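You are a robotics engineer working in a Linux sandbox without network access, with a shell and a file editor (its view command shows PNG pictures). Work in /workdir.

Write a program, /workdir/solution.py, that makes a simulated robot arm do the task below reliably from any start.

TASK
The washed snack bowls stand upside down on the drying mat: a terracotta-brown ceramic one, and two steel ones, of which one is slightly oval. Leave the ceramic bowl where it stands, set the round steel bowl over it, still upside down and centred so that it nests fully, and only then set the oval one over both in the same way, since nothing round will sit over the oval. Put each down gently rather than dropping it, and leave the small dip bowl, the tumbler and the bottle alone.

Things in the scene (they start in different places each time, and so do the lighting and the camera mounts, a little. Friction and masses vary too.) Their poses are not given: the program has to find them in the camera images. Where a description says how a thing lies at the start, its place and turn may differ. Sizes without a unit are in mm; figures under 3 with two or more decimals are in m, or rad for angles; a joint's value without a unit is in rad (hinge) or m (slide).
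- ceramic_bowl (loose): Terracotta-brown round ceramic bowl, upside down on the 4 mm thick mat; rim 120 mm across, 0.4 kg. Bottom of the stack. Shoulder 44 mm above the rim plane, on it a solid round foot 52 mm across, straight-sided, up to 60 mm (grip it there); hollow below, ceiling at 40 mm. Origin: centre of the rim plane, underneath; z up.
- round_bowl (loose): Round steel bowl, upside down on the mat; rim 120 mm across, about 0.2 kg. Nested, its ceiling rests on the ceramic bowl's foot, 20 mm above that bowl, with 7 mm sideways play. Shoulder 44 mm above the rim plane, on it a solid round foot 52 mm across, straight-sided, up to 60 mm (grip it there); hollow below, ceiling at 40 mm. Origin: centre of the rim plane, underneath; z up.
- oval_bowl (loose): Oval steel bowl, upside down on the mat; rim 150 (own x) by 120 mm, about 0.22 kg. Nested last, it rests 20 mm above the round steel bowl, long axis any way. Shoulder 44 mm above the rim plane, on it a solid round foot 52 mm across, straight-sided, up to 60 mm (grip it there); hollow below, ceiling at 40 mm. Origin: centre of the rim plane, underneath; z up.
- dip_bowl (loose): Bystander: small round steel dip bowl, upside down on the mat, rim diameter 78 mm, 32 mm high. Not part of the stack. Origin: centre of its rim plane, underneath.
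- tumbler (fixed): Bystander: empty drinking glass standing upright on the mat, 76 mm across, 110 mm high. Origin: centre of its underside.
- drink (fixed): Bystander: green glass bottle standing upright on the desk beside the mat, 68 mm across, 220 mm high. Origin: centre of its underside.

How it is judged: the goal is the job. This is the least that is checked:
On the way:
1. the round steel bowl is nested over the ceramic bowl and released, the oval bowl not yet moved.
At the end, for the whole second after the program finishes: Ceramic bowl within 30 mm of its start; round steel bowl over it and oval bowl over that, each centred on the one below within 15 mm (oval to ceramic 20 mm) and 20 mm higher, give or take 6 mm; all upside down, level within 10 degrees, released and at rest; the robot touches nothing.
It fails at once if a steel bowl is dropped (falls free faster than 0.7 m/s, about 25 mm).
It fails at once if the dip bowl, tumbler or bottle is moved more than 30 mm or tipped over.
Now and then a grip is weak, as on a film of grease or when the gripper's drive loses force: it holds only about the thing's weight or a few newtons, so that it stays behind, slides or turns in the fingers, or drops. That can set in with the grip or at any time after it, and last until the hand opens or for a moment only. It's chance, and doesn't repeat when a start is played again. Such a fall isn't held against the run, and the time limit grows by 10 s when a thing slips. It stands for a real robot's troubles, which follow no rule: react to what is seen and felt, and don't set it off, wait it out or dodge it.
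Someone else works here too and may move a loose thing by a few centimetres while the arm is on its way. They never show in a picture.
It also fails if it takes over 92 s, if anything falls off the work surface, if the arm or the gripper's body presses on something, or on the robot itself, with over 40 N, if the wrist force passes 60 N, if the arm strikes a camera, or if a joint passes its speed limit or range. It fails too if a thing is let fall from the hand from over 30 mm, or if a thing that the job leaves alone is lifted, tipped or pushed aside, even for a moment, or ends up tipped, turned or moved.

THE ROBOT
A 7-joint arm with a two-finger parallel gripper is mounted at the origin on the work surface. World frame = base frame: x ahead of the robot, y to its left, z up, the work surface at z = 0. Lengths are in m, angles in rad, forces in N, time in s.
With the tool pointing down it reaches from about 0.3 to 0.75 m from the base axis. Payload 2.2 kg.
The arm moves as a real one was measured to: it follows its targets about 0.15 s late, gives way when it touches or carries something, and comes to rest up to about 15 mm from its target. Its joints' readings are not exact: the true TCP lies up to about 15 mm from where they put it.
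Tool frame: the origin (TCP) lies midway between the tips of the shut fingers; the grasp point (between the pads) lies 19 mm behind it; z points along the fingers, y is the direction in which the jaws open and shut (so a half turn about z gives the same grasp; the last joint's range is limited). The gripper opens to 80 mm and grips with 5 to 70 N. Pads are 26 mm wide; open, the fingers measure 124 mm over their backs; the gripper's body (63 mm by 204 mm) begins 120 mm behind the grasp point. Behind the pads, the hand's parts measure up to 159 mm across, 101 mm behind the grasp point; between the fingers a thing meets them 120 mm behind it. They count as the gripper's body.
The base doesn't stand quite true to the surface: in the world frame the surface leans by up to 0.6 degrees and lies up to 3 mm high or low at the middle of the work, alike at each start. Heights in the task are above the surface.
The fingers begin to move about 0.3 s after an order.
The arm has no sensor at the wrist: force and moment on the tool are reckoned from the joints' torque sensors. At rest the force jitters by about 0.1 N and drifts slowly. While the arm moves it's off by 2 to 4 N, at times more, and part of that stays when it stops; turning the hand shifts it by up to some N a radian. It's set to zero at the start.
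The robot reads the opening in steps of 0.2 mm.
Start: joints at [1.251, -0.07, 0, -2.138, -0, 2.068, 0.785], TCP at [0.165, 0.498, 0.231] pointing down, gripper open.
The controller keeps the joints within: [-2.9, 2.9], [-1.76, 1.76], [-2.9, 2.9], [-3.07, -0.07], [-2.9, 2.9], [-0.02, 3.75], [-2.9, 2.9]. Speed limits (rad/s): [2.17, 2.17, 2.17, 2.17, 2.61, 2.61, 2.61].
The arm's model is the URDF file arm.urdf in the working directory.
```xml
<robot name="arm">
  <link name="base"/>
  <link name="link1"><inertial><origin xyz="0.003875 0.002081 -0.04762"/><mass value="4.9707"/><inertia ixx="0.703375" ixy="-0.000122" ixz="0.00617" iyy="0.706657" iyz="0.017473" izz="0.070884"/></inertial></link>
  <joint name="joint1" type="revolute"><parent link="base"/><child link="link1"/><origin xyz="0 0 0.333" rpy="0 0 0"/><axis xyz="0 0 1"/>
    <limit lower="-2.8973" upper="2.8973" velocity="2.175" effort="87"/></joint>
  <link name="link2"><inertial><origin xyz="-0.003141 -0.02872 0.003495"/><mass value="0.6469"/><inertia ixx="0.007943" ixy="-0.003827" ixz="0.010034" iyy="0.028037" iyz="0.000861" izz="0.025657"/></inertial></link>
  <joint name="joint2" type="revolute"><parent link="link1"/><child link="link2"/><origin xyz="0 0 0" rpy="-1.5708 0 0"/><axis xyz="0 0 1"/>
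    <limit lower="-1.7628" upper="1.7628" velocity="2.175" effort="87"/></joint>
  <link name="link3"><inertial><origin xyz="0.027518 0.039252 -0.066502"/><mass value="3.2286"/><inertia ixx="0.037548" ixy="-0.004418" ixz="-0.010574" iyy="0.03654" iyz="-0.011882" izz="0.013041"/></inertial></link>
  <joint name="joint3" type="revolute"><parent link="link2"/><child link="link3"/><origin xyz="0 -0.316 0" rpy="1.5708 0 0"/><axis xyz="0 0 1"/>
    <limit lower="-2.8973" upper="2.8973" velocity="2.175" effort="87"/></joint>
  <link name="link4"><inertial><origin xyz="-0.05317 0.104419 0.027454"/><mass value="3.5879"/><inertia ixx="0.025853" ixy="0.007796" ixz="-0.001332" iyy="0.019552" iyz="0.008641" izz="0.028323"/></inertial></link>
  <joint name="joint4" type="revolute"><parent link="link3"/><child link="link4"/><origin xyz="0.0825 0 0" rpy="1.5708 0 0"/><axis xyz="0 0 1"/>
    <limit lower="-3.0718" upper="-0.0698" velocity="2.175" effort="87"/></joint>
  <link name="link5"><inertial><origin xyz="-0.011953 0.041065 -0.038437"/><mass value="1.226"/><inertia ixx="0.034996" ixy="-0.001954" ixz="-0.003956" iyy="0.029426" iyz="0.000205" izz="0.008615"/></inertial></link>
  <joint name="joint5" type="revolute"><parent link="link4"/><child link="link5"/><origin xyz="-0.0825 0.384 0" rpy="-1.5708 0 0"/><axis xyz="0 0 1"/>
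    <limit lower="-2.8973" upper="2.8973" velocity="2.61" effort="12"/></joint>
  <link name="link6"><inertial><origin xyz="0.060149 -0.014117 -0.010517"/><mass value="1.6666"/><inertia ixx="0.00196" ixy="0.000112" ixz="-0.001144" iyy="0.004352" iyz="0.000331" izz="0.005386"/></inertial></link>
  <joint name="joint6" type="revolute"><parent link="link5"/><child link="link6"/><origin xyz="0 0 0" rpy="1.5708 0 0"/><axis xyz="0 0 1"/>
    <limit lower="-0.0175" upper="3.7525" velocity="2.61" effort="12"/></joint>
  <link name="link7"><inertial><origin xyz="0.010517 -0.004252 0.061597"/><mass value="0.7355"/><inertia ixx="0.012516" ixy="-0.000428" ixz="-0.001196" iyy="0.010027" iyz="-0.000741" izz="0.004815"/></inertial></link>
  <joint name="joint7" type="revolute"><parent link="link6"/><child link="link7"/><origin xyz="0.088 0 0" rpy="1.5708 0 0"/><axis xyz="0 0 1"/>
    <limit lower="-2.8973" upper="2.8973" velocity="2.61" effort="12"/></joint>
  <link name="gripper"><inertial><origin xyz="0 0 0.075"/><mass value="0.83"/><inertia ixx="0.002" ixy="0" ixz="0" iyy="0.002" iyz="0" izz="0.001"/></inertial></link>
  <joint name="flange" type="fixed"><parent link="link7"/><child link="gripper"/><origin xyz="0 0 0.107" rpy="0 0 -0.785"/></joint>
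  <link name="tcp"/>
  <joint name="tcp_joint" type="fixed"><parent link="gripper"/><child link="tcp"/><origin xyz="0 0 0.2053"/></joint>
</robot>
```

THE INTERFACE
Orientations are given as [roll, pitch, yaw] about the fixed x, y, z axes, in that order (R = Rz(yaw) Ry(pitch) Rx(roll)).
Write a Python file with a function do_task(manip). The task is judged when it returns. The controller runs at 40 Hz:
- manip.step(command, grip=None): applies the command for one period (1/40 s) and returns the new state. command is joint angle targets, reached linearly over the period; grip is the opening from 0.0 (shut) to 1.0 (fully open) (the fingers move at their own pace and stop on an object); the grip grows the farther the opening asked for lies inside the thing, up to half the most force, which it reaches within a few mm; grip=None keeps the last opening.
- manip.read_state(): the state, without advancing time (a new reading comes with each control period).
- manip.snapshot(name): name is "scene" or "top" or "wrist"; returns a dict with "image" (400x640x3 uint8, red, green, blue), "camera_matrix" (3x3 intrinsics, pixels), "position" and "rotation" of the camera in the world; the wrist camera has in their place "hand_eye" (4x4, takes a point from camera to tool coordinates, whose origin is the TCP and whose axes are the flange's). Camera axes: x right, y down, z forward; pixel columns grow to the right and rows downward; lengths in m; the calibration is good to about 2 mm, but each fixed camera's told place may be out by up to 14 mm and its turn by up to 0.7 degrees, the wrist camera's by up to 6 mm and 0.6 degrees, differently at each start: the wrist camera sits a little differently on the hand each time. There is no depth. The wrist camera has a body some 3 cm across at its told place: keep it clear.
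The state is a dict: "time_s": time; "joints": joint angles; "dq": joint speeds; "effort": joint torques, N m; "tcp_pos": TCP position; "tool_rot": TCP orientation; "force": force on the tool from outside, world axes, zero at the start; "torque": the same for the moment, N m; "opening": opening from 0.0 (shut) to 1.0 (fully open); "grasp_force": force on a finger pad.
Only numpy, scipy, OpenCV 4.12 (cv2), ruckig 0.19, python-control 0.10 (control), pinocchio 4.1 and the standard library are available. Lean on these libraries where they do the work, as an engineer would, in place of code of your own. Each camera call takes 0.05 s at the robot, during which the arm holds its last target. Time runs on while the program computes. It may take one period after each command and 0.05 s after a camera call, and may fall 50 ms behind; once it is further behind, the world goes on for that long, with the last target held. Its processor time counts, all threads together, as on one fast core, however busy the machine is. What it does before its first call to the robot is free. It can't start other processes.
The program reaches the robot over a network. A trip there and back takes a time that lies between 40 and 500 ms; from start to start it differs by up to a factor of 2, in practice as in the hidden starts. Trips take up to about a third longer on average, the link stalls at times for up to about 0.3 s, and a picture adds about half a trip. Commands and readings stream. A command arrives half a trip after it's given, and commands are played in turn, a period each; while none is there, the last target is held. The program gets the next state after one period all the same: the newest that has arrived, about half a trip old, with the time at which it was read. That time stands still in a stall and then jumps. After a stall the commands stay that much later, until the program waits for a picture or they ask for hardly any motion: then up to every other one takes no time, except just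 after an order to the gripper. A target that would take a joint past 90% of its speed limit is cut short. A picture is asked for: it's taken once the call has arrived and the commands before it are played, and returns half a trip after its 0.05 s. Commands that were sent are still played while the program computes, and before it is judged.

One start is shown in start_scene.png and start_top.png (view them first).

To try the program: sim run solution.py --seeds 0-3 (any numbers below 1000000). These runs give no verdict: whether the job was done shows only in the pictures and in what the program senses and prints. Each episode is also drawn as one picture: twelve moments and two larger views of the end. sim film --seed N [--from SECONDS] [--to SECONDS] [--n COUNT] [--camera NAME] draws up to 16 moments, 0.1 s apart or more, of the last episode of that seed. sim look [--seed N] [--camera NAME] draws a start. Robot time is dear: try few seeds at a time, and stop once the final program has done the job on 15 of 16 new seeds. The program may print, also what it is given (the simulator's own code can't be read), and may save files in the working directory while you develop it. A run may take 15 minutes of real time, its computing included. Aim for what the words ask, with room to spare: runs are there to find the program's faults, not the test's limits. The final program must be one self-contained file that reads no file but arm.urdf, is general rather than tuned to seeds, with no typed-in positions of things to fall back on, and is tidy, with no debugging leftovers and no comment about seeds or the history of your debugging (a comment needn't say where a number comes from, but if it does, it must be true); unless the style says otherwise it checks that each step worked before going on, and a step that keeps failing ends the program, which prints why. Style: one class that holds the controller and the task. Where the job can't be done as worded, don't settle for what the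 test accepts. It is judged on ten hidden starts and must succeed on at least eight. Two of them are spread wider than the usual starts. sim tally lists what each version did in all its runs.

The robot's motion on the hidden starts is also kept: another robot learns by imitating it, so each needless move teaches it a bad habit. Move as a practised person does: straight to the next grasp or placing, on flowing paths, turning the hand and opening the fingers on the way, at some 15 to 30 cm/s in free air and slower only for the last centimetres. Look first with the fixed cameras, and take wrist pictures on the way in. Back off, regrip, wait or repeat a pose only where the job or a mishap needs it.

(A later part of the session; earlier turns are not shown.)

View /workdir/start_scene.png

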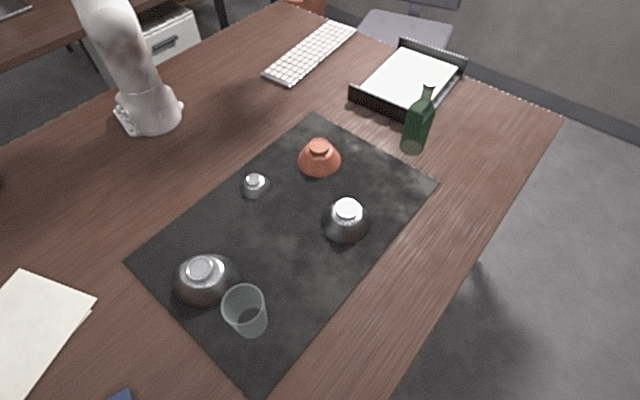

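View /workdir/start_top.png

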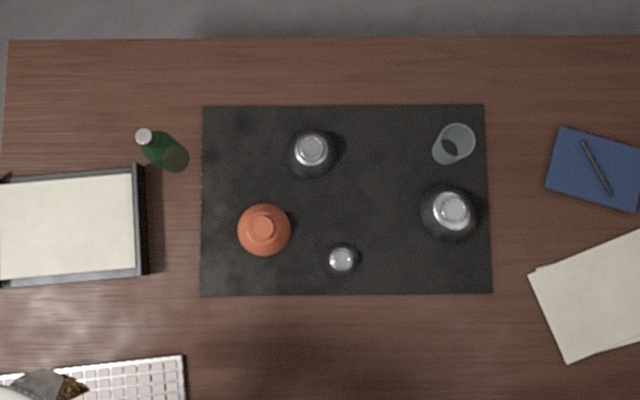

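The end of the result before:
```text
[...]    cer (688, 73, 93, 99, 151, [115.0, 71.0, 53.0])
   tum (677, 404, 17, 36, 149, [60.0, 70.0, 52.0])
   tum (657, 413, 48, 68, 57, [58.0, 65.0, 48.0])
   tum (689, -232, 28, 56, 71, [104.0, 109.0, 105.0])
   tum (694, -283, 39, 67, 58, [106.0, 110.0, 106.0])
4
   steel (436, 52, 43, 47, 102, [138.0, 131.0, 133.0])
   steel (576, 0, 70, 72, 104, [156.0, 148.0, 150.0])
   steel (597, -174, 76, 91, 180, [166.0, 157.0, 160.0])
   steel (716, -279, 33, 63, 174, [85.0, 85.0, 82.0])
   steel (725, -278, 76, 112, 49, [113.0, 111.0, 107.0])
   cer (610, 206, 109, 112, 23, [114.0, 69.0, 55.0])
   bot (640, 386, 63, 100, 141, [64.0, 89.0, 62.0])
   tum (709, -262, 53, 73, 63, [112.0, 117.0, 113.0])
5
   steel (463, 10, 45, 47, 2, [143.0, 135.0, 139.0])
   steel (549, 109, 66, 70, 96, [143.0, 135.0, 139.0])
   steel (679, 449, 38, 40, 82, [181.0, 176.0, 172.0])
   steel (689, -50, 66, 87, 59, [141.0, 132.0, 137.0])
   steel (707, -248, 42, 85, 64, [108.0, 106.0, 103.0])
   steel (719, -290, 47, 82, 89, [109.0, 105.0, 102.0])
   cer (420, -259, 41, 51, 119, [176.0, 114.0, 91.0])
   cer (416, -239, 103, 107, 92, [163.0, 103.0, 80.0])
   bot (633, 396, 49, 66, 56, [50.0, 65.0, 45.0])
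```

```bash
cd /workdir; cat > dev/ex1.py <<'E'
import pickle,numpy as np,pinocchio as pin
from scipy.spatial.transform import Rotation as Ro
M=pin.buildModelFromUrdf('arm.urdf');D=M.createData();F=M.getFrameId('tcp')
def ik(x,q):
    T=pin.SE3(Ro.from_euler('xyz',[np.pi,0,x[3]]).as_matrix(),x[:3].copy());q=q.copy()
    for _ in range(4):
        pin.framesForwardKinematics(M,D,q);e=pin.log6(D.oMf[F].actInv(T)).vector
        J=pin.computeFrameJacobian(M,D,q,F)
        k=[0,1,3,4,5,6];q[k]+=np.linalg.solve(J[:,k],e)
    return q
def do_task(m):
    s=m.read_state();q=np.array([1.251,-.07,0,-2.138,0,2.068,.785]);x=np.r_[s['tcp_pos'],s['tool_rot'][2]]
    log=[];pics=[]
    def step(xx,g=None):
        nonlocal q,x
        q=ik(xx,q);x=xx;s=m.step(q,g);log.append((q,x,g,s))
    def go(t,T,g=None,hold=24):
        a=x.copy();t=np.array(t);n=int(T*40)
        for i in range(1,n+1):
            u=i/n;step(a+(t-a)*(10*u**3-15*u**4+6*u**5),g)
        for i in range(hold):step(x,g)
    def pic(*names):
        d={n:m.snapshot(n) for n in('wrist',)+names};d['state']=m.read_state();d['i']=len(log);pics.append(d)
    go([.49,.149,.17,.3],2.4);pic('top')
    go([.50,.149,.12,.3],.7);pic()
    go([.62,-.052,.13,0],1.4);pic()
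    go([.647,-.052,.10,0],.7);pic('scene')
    go([.647,-.052,.13,-1.2],1.3,.65);pic()
    go([.53,-.11,.15,-1.5],1.0,0);pic()
    go([.491,-.219,.12,-1.5],1.0,1);pic('top')
    pickle.dump((log,pics),open('data/ex1.pkl','wb'))
E
sim run dev/ex1.py --seeds 0
cat > dev/v1.py <<'E'
import pickle,cv2,numpy as np,matplotlib.pyplot as plt
log,pics=pickle.load(open('data/ex1.pkl','rb'))
L=[p['wrist']['image'] for p in pics]+[pics[0]['top']['image'],pics[3]['scene']['image']]
cv2.imwrite('pics/a.png',np.vstack([np.hstack(L[k:k+3]) for k in(0,3,6)])[...,::-1])
t=np.array([l[3]['time_s'] for l in log]);X=np.array([l[1] for l in log]);P=np.array([l[3]['tcp_pos'] for l in log])
Q=np.array([l[0] for l in log]);Qm=np.array([l[3]['joints'] for l in log])
f,a=plt.subplots(5,1,figsize=(16,14));d=12
a[0].plot((P[d:]-X[:-d,:3])*1e3);a[1].plot((Qm[d:]-Q[:-d])*1e3);a[1].legend(range(1,8));a[2].plot([l[3]['force'] for l in log]);a[3].plot([l[3]['opening'] for l in log]);a[3].plot([l[2] for l in log]);a[4].plot(np.diff(t))
for b in a:b.grid()
plt.tight_layout();plt.savefig('pics/b.png')
np.set_printoptions(precision=1,suppress=True)
for p in pics:
    i=p['i']-1;print(i,(P[i]-X[i,:3])*1e3,(p['state']['tcp_pos']-X[i,:3])*1e3,(p['state']['joints']-Q[i])*1e3)
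E
python3 dev/v1.py
```

View /workdir/pics/a.png

View /workdir/pics/b.png

```text
seed 0: ran (16.72 s)
  peaks (forces smoothed over 0.04 s; joint_speed as a share of its limit): {'wrist_N': 1.3, 'joint_speed': 0.63}
seed 0 drawn, picture: /workdir/pics/film_7_0.png
1 run
119 [-5.8 -1.5 -0.3] [-5.8 -1.6 -0.3] [ 20.8  -9.7 -20.8 -10.3   0.   -8.3 -11.9]
171 [-4.3 -1.6 -2.4] [-4.3 -1.6 -2.4] [ 20.7   3.4 -20.7   1.5   0.  -14.9  -6.3]
251 [ 0.5 -0.2 -0.9] [ 0.5 -0.1 -0.9] [ 18.6 -11.9 -17.9 -25.3   0.   32.6   5. ]
303 [-2.5 -0.9 -0.7] [-2.5 -0.9 -0.7] [ 15.2  -8.3 -15.8 -16.1   0.   11.2   1.5]
379 [ 4.1 -1.3 -5.4] [ 4.1 -1.2 -5.4] [ 15.2   8.3 -15.8  -5.4   0.   26.9 -12. ]
443 [-2.9  0.  -2.5] [-2.8  0.  -2.5] [ 13.8  14.8 -14.4  18.4   0.  -29.2 -12.3]
507 [-5.   3.   0.3] [-5.   3.   0.3] [ 15.   -1.9 -13.1   3.4   0.  -25.4  18.1]
```

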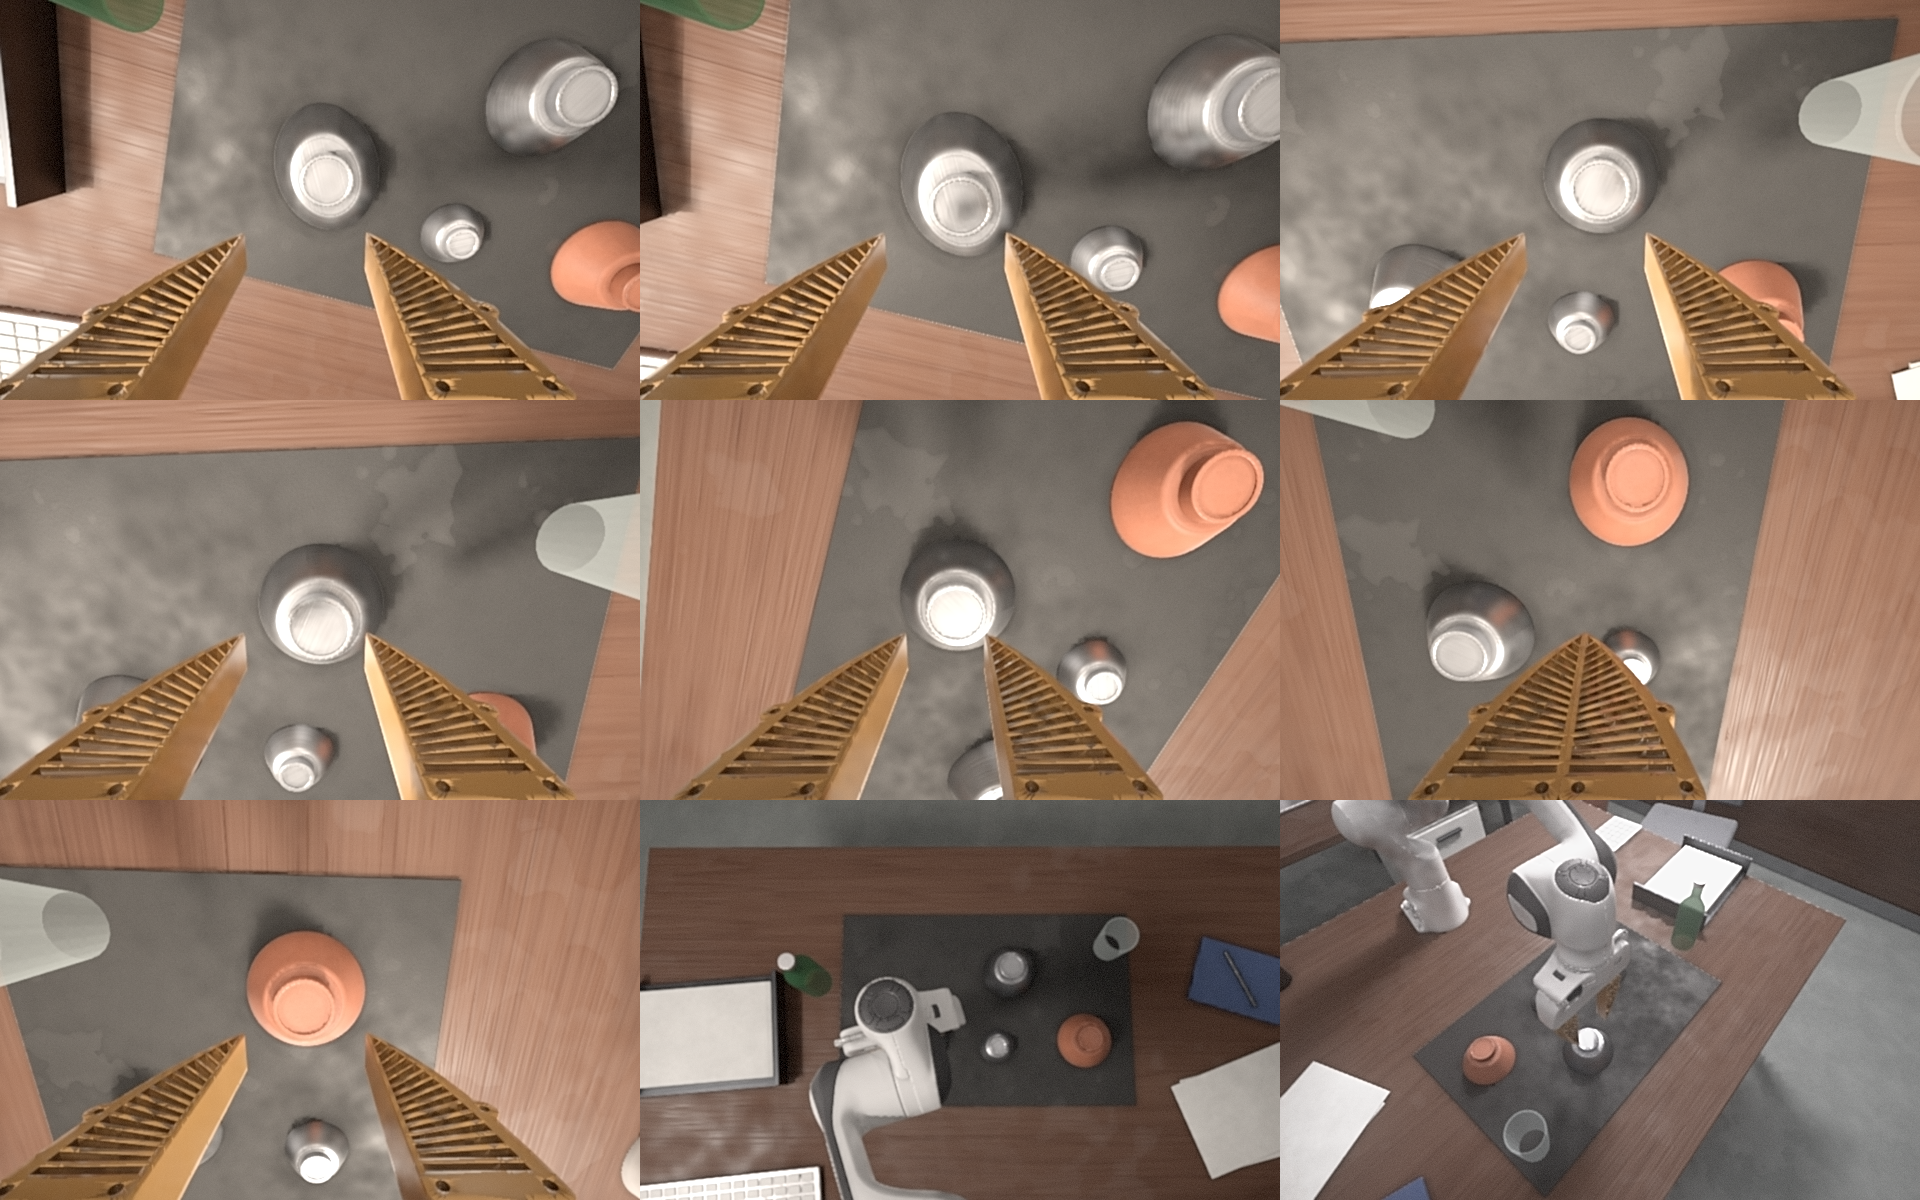

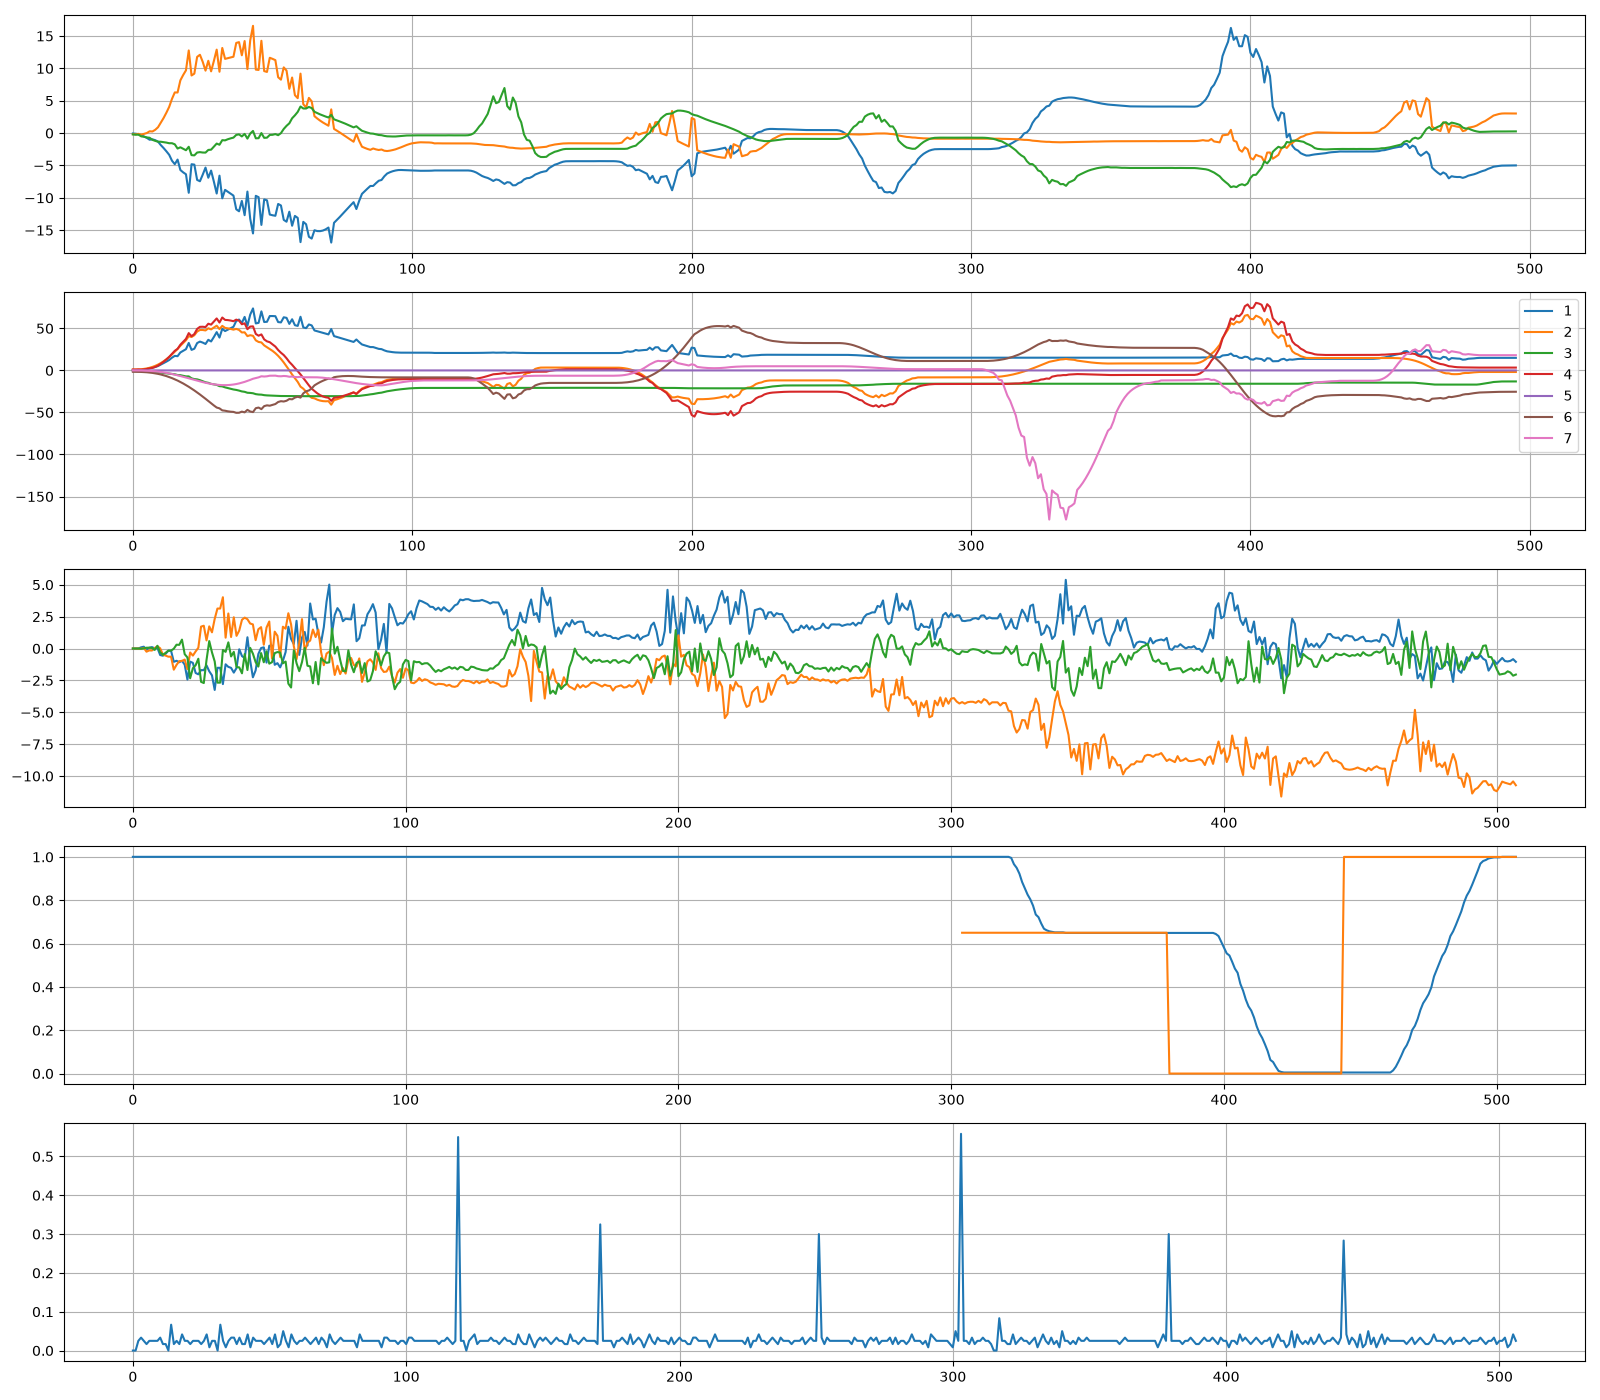

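```bash
cd /workdir; cat > dev/v2.py <<'E'
import pickle,cv2,numpy as np
log,pics=pickle.load(open('data/ex1.pkl','rb'))
C=[(1,322,185),(2,322,178),(3,322,205),(4,550,90),(5,350,82),(5,200,232)]
L=[cv2.resize(pics[i]['wrist']['image'][v-80:v+80,u-80:u+80],None,fx=4,fy=4,interpolation=cv2.INTER_CUBIC) for i,u,v in C]
cv2.imwrite('pics/a.png',np.vstack([np.hstack(L[k:k+3]) for k in(0,3)])[...,::-1])
W=[pickle.load(open(f'data/s{i}.pkl','rb'))['wrist']['image'] for i in range(6)]
Z=[cv2.resize(a[210:290,215:407],None,fx=5,fy=5,interpolation=cv2.INTER_CUBIC) for a in (pics[2]['wrist']['image'],pics[1]['wrist']['image'])]
cv2.imwrite('pics/b.png',np.vstack([np.hstack(W[k:k+3]) for k in(0,3)]+[np.hstack(Z)])[...,::-1])
E
python3 dev/v2.py
```

View /workdir/pics/a.png

View /workdir/pics/b.png

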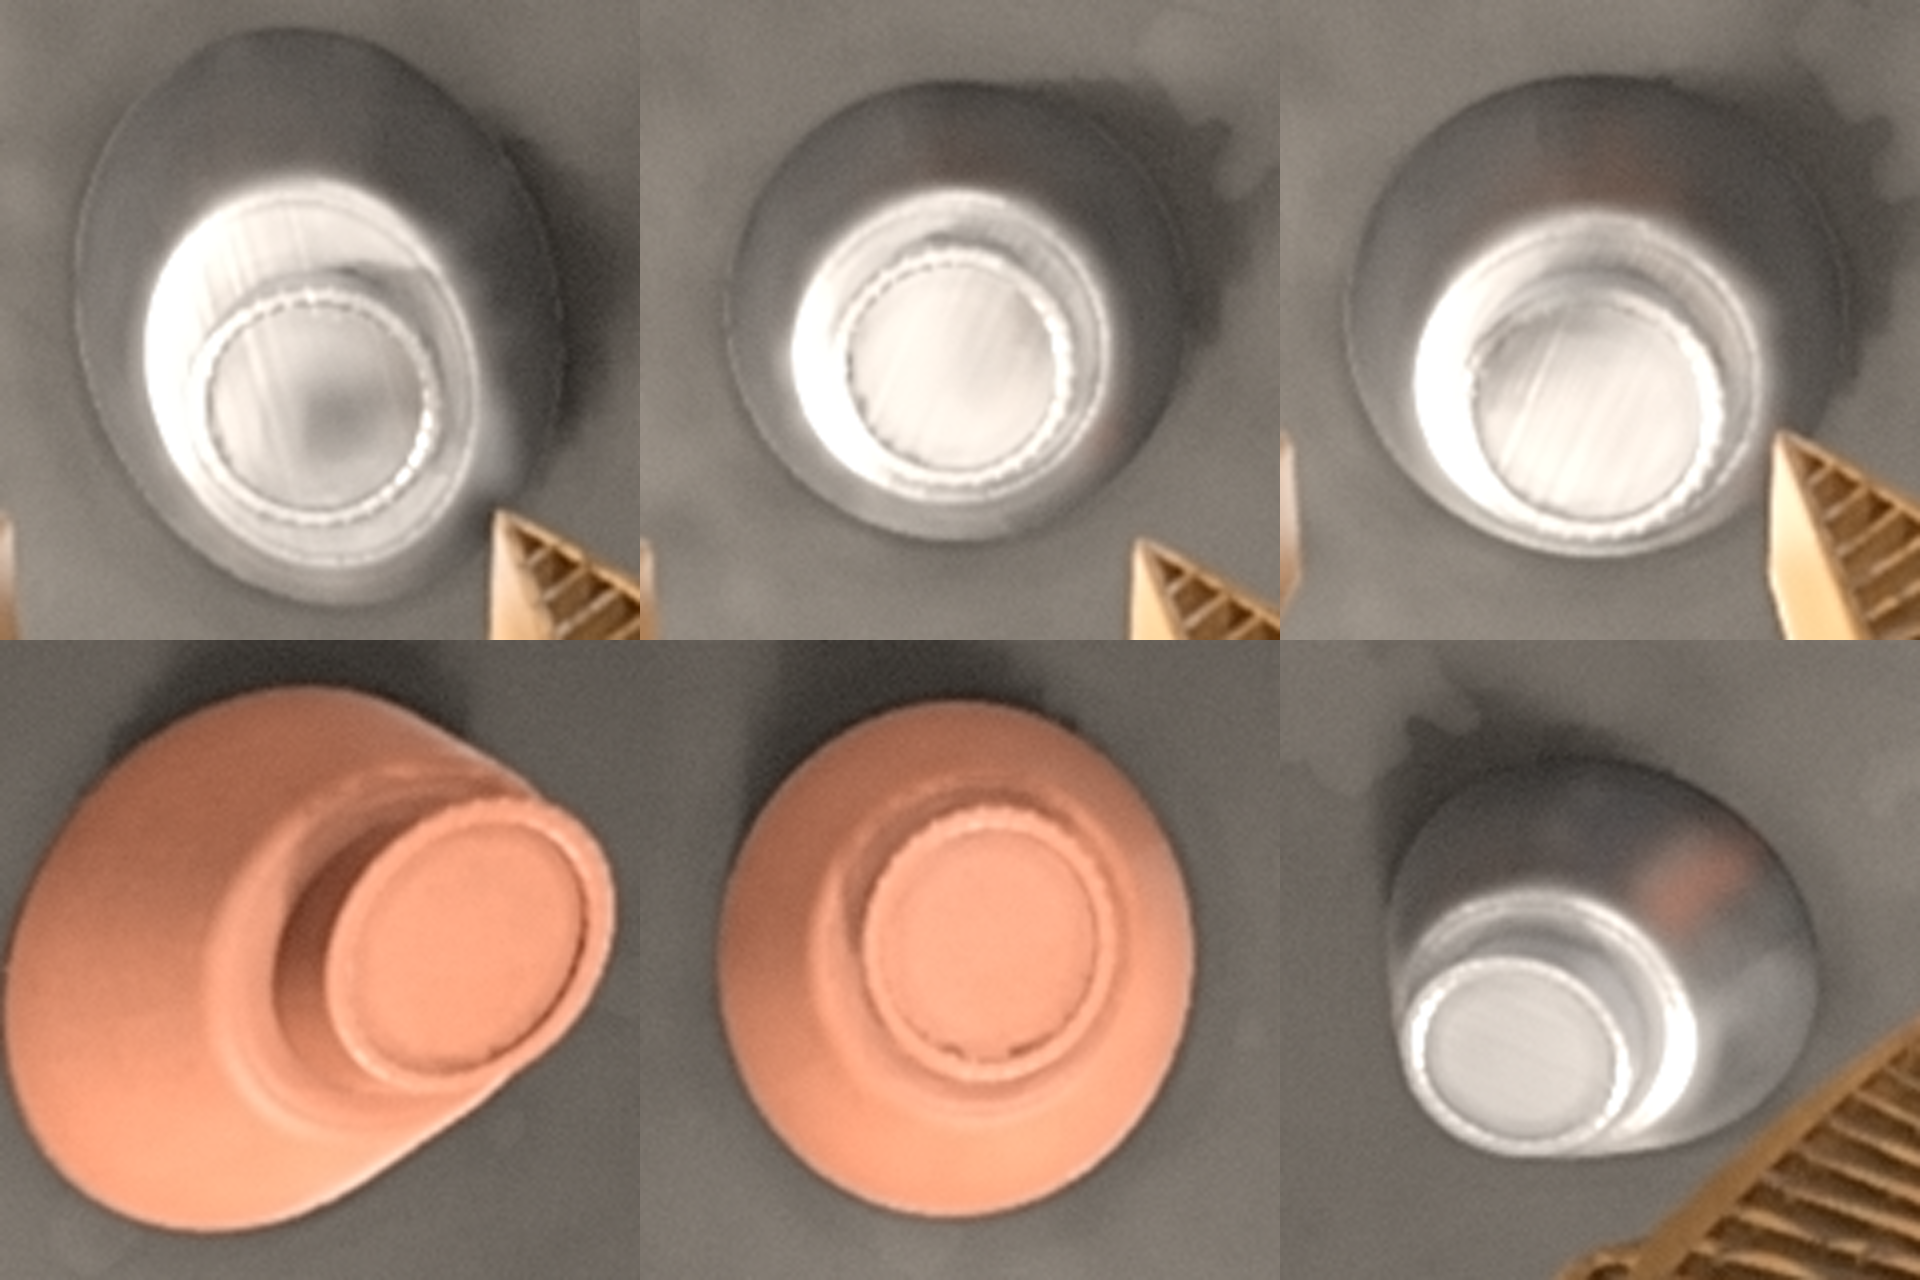

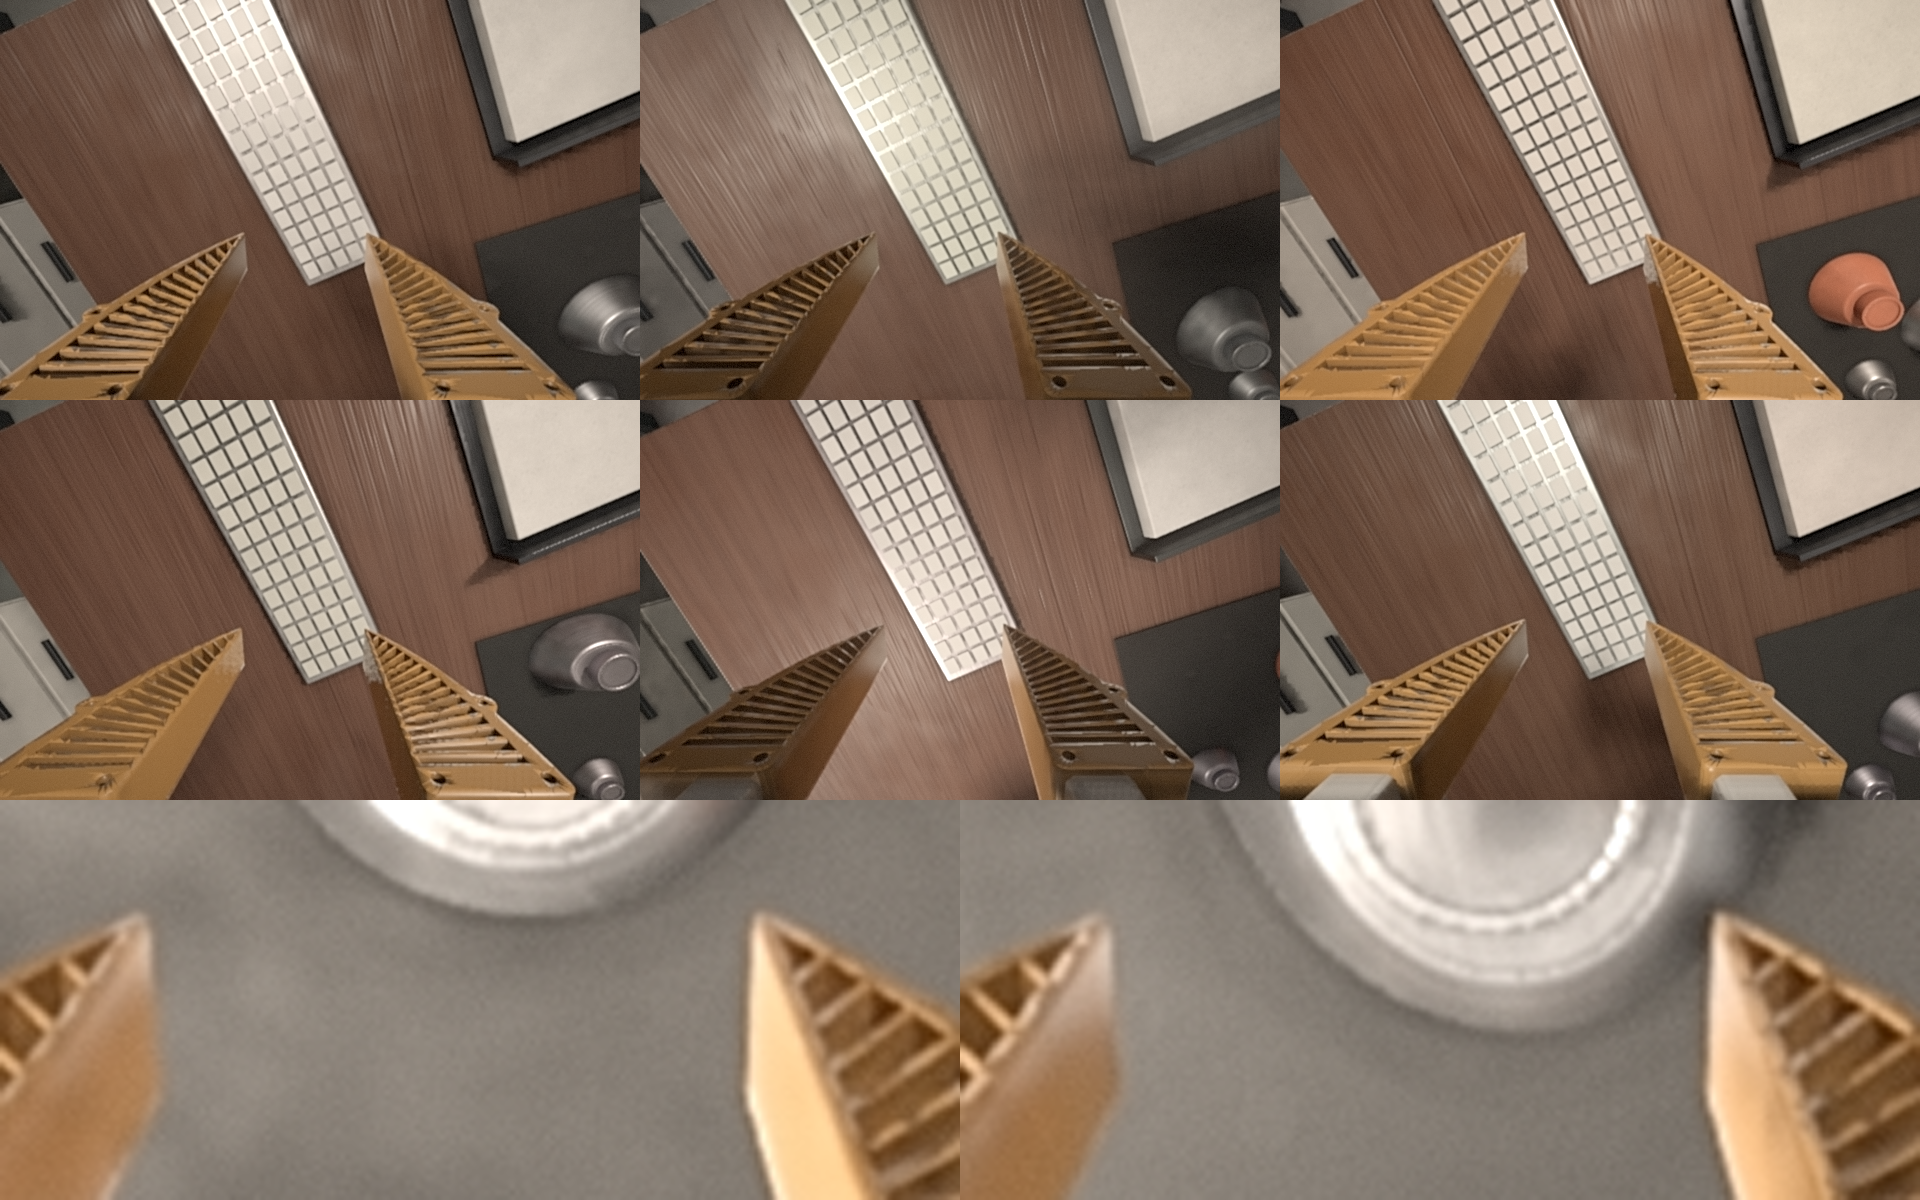

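```bash
cd /workdir; cat > dev/id.py <<'E'
import pickle,numpy as np,pinocchio as pin,matplotlib.pyplot as plt
from scipy.optimize import least_squares
np.set_printoptions(precision=2,suppress=True,linewidth=150)
M=pin.buildModelFromUrdf('arm.urdf');D=M.createData();F=M.getFrameId('tcp')
log,pics=pickle.load(open('data/ex1.pkl','rb'))
Q=np.array([l[0] for l in log]);Qm=np.array([l[3]['joints'] for l in log]);dq=np.array([l[3]['dq'] for l in log]);t=np.array([l[3]['time_s'] for l in log])
J=np.array([pin.computeFrameJacobian(M,D,q,F,pin.LOCAL_WORLD_ALIGNED) for q in Qm])
Kq=np.array([40,30,50,25,35,25,10.])
for kx in(400,750):
  for off in (0,.2053):
    print(kx,off)
    for p in pics:
        i=p['i']-1;j=J[i].copy();j[:3]-=pin.skew(np.array([0,0,off]))@j[3:]
        print((j.T@np.diag([kx]*3+[15]*3)@j+np.diag(Kq))@(Q[i]-Qm[i]))
f,a=plt.subplots(4,1,figsize=(16,12))
for b,k in zip(a,(0,1,3,5)):b.plot(np.gradient(Q[:,k])*40);b.plot(dq[:,k]);b.grid()
plt.tight_layout();plt.savefig('pics/b.png')
E
python3 dev/id.py
```

View /workdir/pics/b.png

```text
400 0
[-1.08 -0.31  0.8   1.61  0.07  1.1   0.3 ]
[-0.86 -1.25  1.    1.58  0.1   1.28  0.16]
[-0.67  0.48  0.99  0.4   0.04 -1.14 -0.1 ]
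[-0.32 -0.1   1.13  0.94  0.15 -0.01 -0.03]
[-0.57 -1.1   0.89  0.13  0.27 -1.19  0.34]
[-0.61 -1.56  0.67  0.9   0.17  1.56  0.31]
[-0.51 -0.67  0.74  1.37 -0.2   1.65 -0.42]
400 0.2053
[-1.03  0.15  0.85  0.92  0.09  0.53  0.3 ]
[-0.92 -0.85  0.94  0.76  0.08  0.75  0.16]
[-0.93  0.44  0.74  0.87  0.02 -0.93 -0.1 ]
[-0.66  0.09  0.78  0.82  0.06 -0.18 -0.03]
[-0.92 -1.44  0.53  0.75  0.19 -0.74  0.34]
[-0.66 -1.36  0.61  0.06  0.13  1.09  0.31]
[-0.59 -0.18  0.67  0.37 -0.16  1.   -0.43]
750 0
[-1.14 -0.71  0.74  2.68  0.05  1.77  0.3 ]
[-0.81 -2.03  1.05  2.77  0.12  1.86  0.16]
[-0.64  0.34  1.02  0.45  0.04 -1.16 -0.1 ]
[-0.08 -0.45  1.39  1.45  0.22  0.27 -0.03]
[-0.36 -2.01  1.1   0.29  0.34 -1.47  0.34]
[-0.5  -2.19  0.78  1.76  0.21  1.94  0.31]
[-0.65 -1.04  0.59  2.37 -0.24  2.28 -0.42]
750 0.2053
[-1.04  0.15  0.85  1.38  0.09  0.7   0.3 ]
[-0.92 -1.29  0.94  1.23  0.08  0.87  0.16]
[-1.13  0.27  0.55  1.34  0.01 -0.77 -0.1 ]
[-0.72 -0.09  0.73  1.23  0.06 -0.04 -0.03]
[-1.01 -2.66  0.44  1.46  0.19 -0.62  0.34]
[-0.59 -1.83  0.68  0.18  0.14  1.06  0.31]
[-0.79 -0.12  0.47  0.51 -0.17  1.05 -0.43]
```

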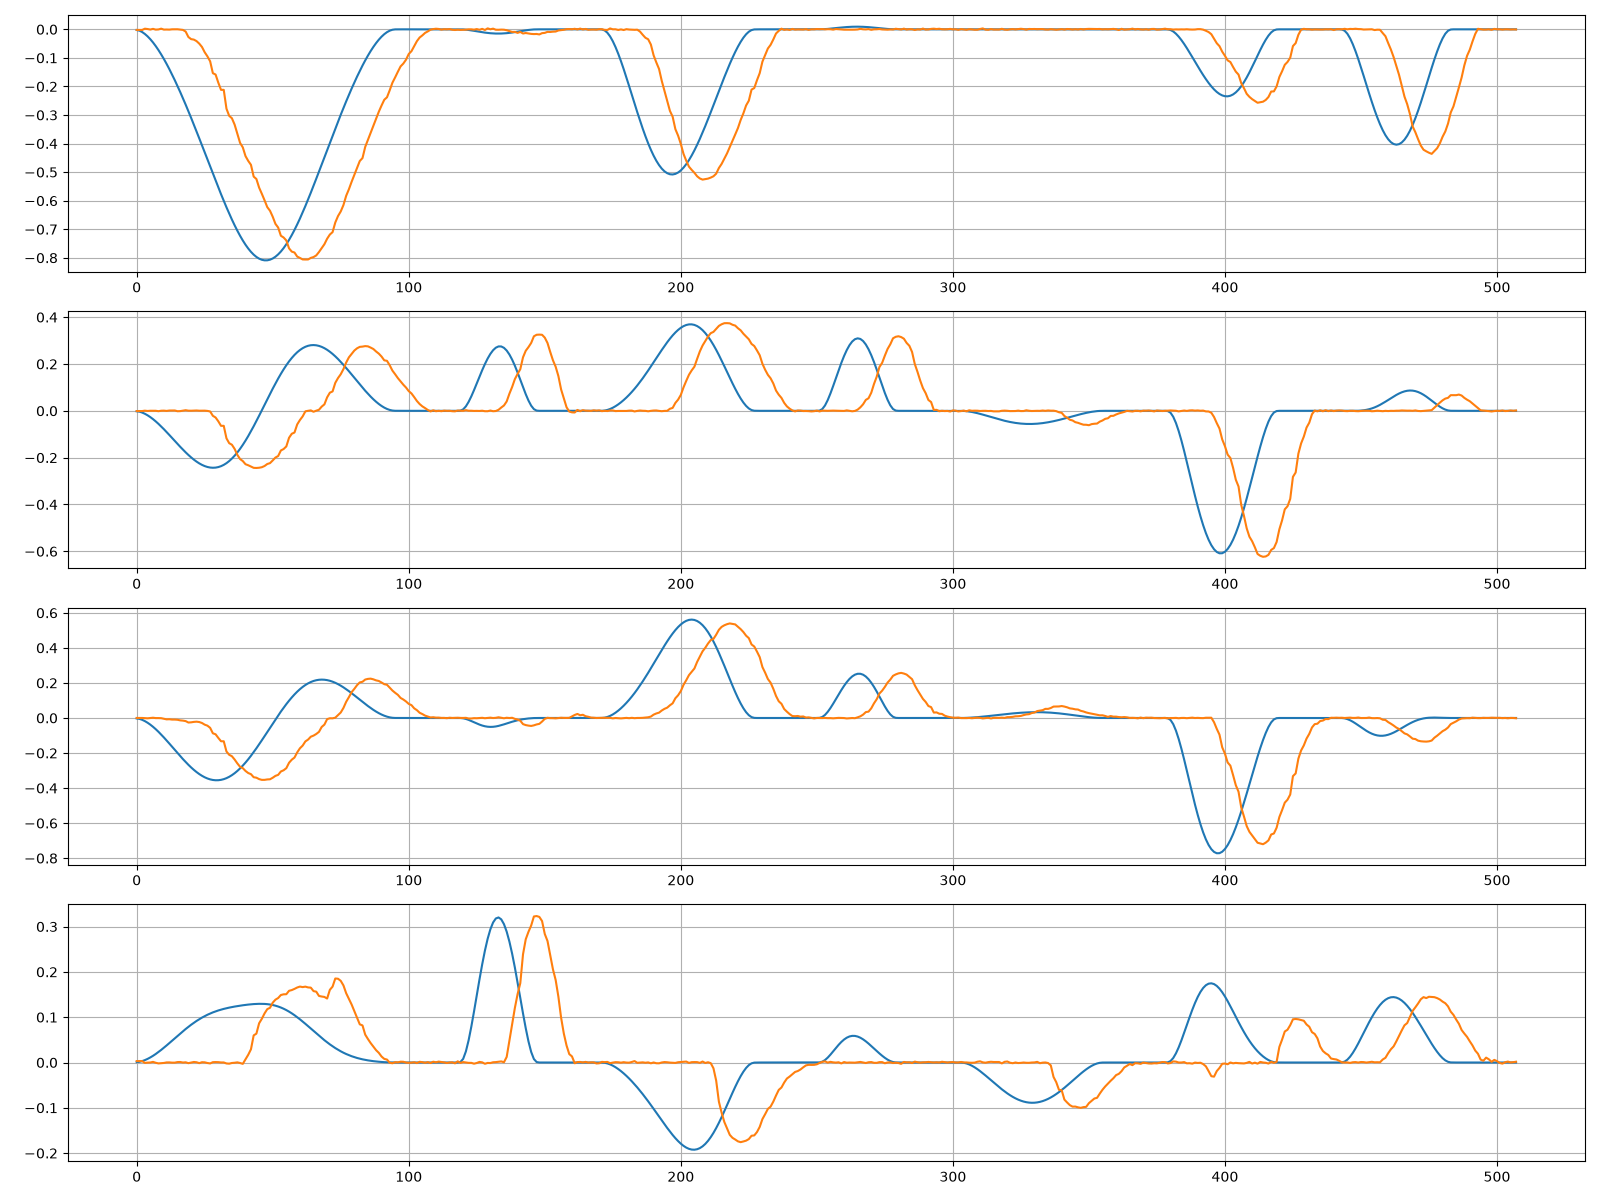

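```bash
cd /workdir; cat > dev/id2.py <<'E'
import pickle,numpy as np,pinocchio as pin
from scipy.ndimage import gaussian_filter1d as G
np.set_printoptions(precision=2,suppress=True,linewidth=170)
M=pin.buildModelFromUrdf('arm.urdf');D=M.createData();F=M.getFrameId('tcp')
log,pics=pickle.load(open('data/ex1.pkl','rb'))
Q=np.array([l[0] for l in log]);Qm=np.array([l[3]['joints'] for l in log]);dq=np.array([l[3]['dq'] for l in log]);t=np.array([l[3]['time_s'] for l in log])
a=0
for p in pics:
    b=p['i'];n=np.arange(b-a)/40;tt=n+np.median(t[a:b]-n)
    for A in(Qm,dq):A[a:b]=np.array([np.interp(tt,t[a:b],A[a:b,k]) for k in range(7)]).T
    a=b
dd=G(dq,1.2,axis=0,order=1)*40
tau=np.array([pin.rnea(M,D,q,v,c)-pin.computeGeneralizedGravity(M,D,q) for q,v,c in zip(Qm,dq,dd)])
J=np.array([pin.computeFrameJacobian(M,D,q,F,pin.LOCAL_WORLD_ALIGNED) for q in Qm])
Kq=np.array([40,30,50,25,35,25,10.]);Kd=np.array([4,6,5,5,3,2,1.])
for d in(5,6,7,8):
  for off in(0,.1,.2053):
    A=[];B=[]
    for i in range(d,len(Q)):
        j=J[i].copy();j[:3]-=pin.skew(np.array([0,0,off]))@j[3:];e=Q[i-d]-Qm[i];v=dq[i]
        r=np.c_[j[:3].T@j[:3]@e,j[3:].T@j[3:]@e,-j[:3].T@j[:3]@v,-j[3:].T@j[3:]@v,-Kd*v,-tau[i],-dd[i],-np.diag(np.sign(v)),np.eye(7)[:,[1,3,5]]]
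        k=abs(v)>.015;A.append(r[k]);B.append(-(Kq*e)[k])
    A=np.vstack(A);B=np.hstack(B);x=np.linalg.lstsq(A,B,rcond=None)[0];print(d,off,round(np.std(A@x-B),3),x)
E
python3 dev/id2.py
```

```text
5 0 0.519 [-57.68   6.79 -16.45   2.48   1.51   0.03   0.5    1.55   0.07  -0.36   0.09   0.     0.87   0.4    0.11   0.08   0.07]
5 0.1 0.522 [-63.58   5.73 -17.58   2.22   1.51   0.01   0.49   1.56   0.07  -0.38   0.04   0.     0.92   0.38   0.11   0.06   0.07]
5 0.2053 0.525 [-65.91   4.88 -17.62   2.03   1.5   -0.02   0.49   1.54   0.06  -0.4    0.     0.     0.96   0.36   0.11   0.05   0.07]
6 0 0.47 [-58.12   7.13 -15.98   2.32   1.41   0.02   0.41   1.45   0.06  -0.25   0.09   0.     0.86   0.37   0.11   0.08   0.07]
6 0.1 0.473 [-62.52   5.62 -16.64   2.     1.41   0.01   0.4    1.46   0.06  -0.27   0.05  -0.     0.9    0.34   0.11   0.07   0.08]
6 0.2053 0.476 [-63.23   4.42 -16.28   1.74   1.4   -0.01   0.39   1.44   0.06  -0.29   0.02   0.     0.94   0.32   0.11   0.05   0.08]
7 0 0.426 [-58.64   7.18 -15.38   2.1    1.31   0.02   0.32   1.36   0.05  -0.16   0.1   -0.     0.85   0.33   0.1    0.08   0.08]
7 0.1 0.428 [-61.62   5.22 -15.64   1.72   1.3    0.01   0.31   1.36   0.06  -0.18   0.06   0.     0.88   0.29   0.1    0.07   0.08]
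7 0.2053 0.432 [-61.31   3.68 -15.06   1.42   1.29  -0.     0.3    1.34   0.05  -0.2    0.04   0.     0.91   0.27   0.1    0.06   0.08]
8 0 0.386 [-58.32   6.89 -14.49   1.8    1.19   0.01   0.23   1.26   0.05  -0.08   0.12  -0.     0.83   0.29   0.1    0.08   0.08]
8 0.1 0.388 [-60.47   4.57 -14.53   1.4    1.18   0.01   0.22   1.27   0.06  -0.09   0.09  -0.     0.85   0.25   0.1    0.07   0.09]
8 0.2053 0.39 [-60.51   2.77 -13.97   1.09   1.17  -0.     0.22   1.25   0.05  -0.11   0.07   0.     0.87   0.22   0.09   0.07   0.09]
```

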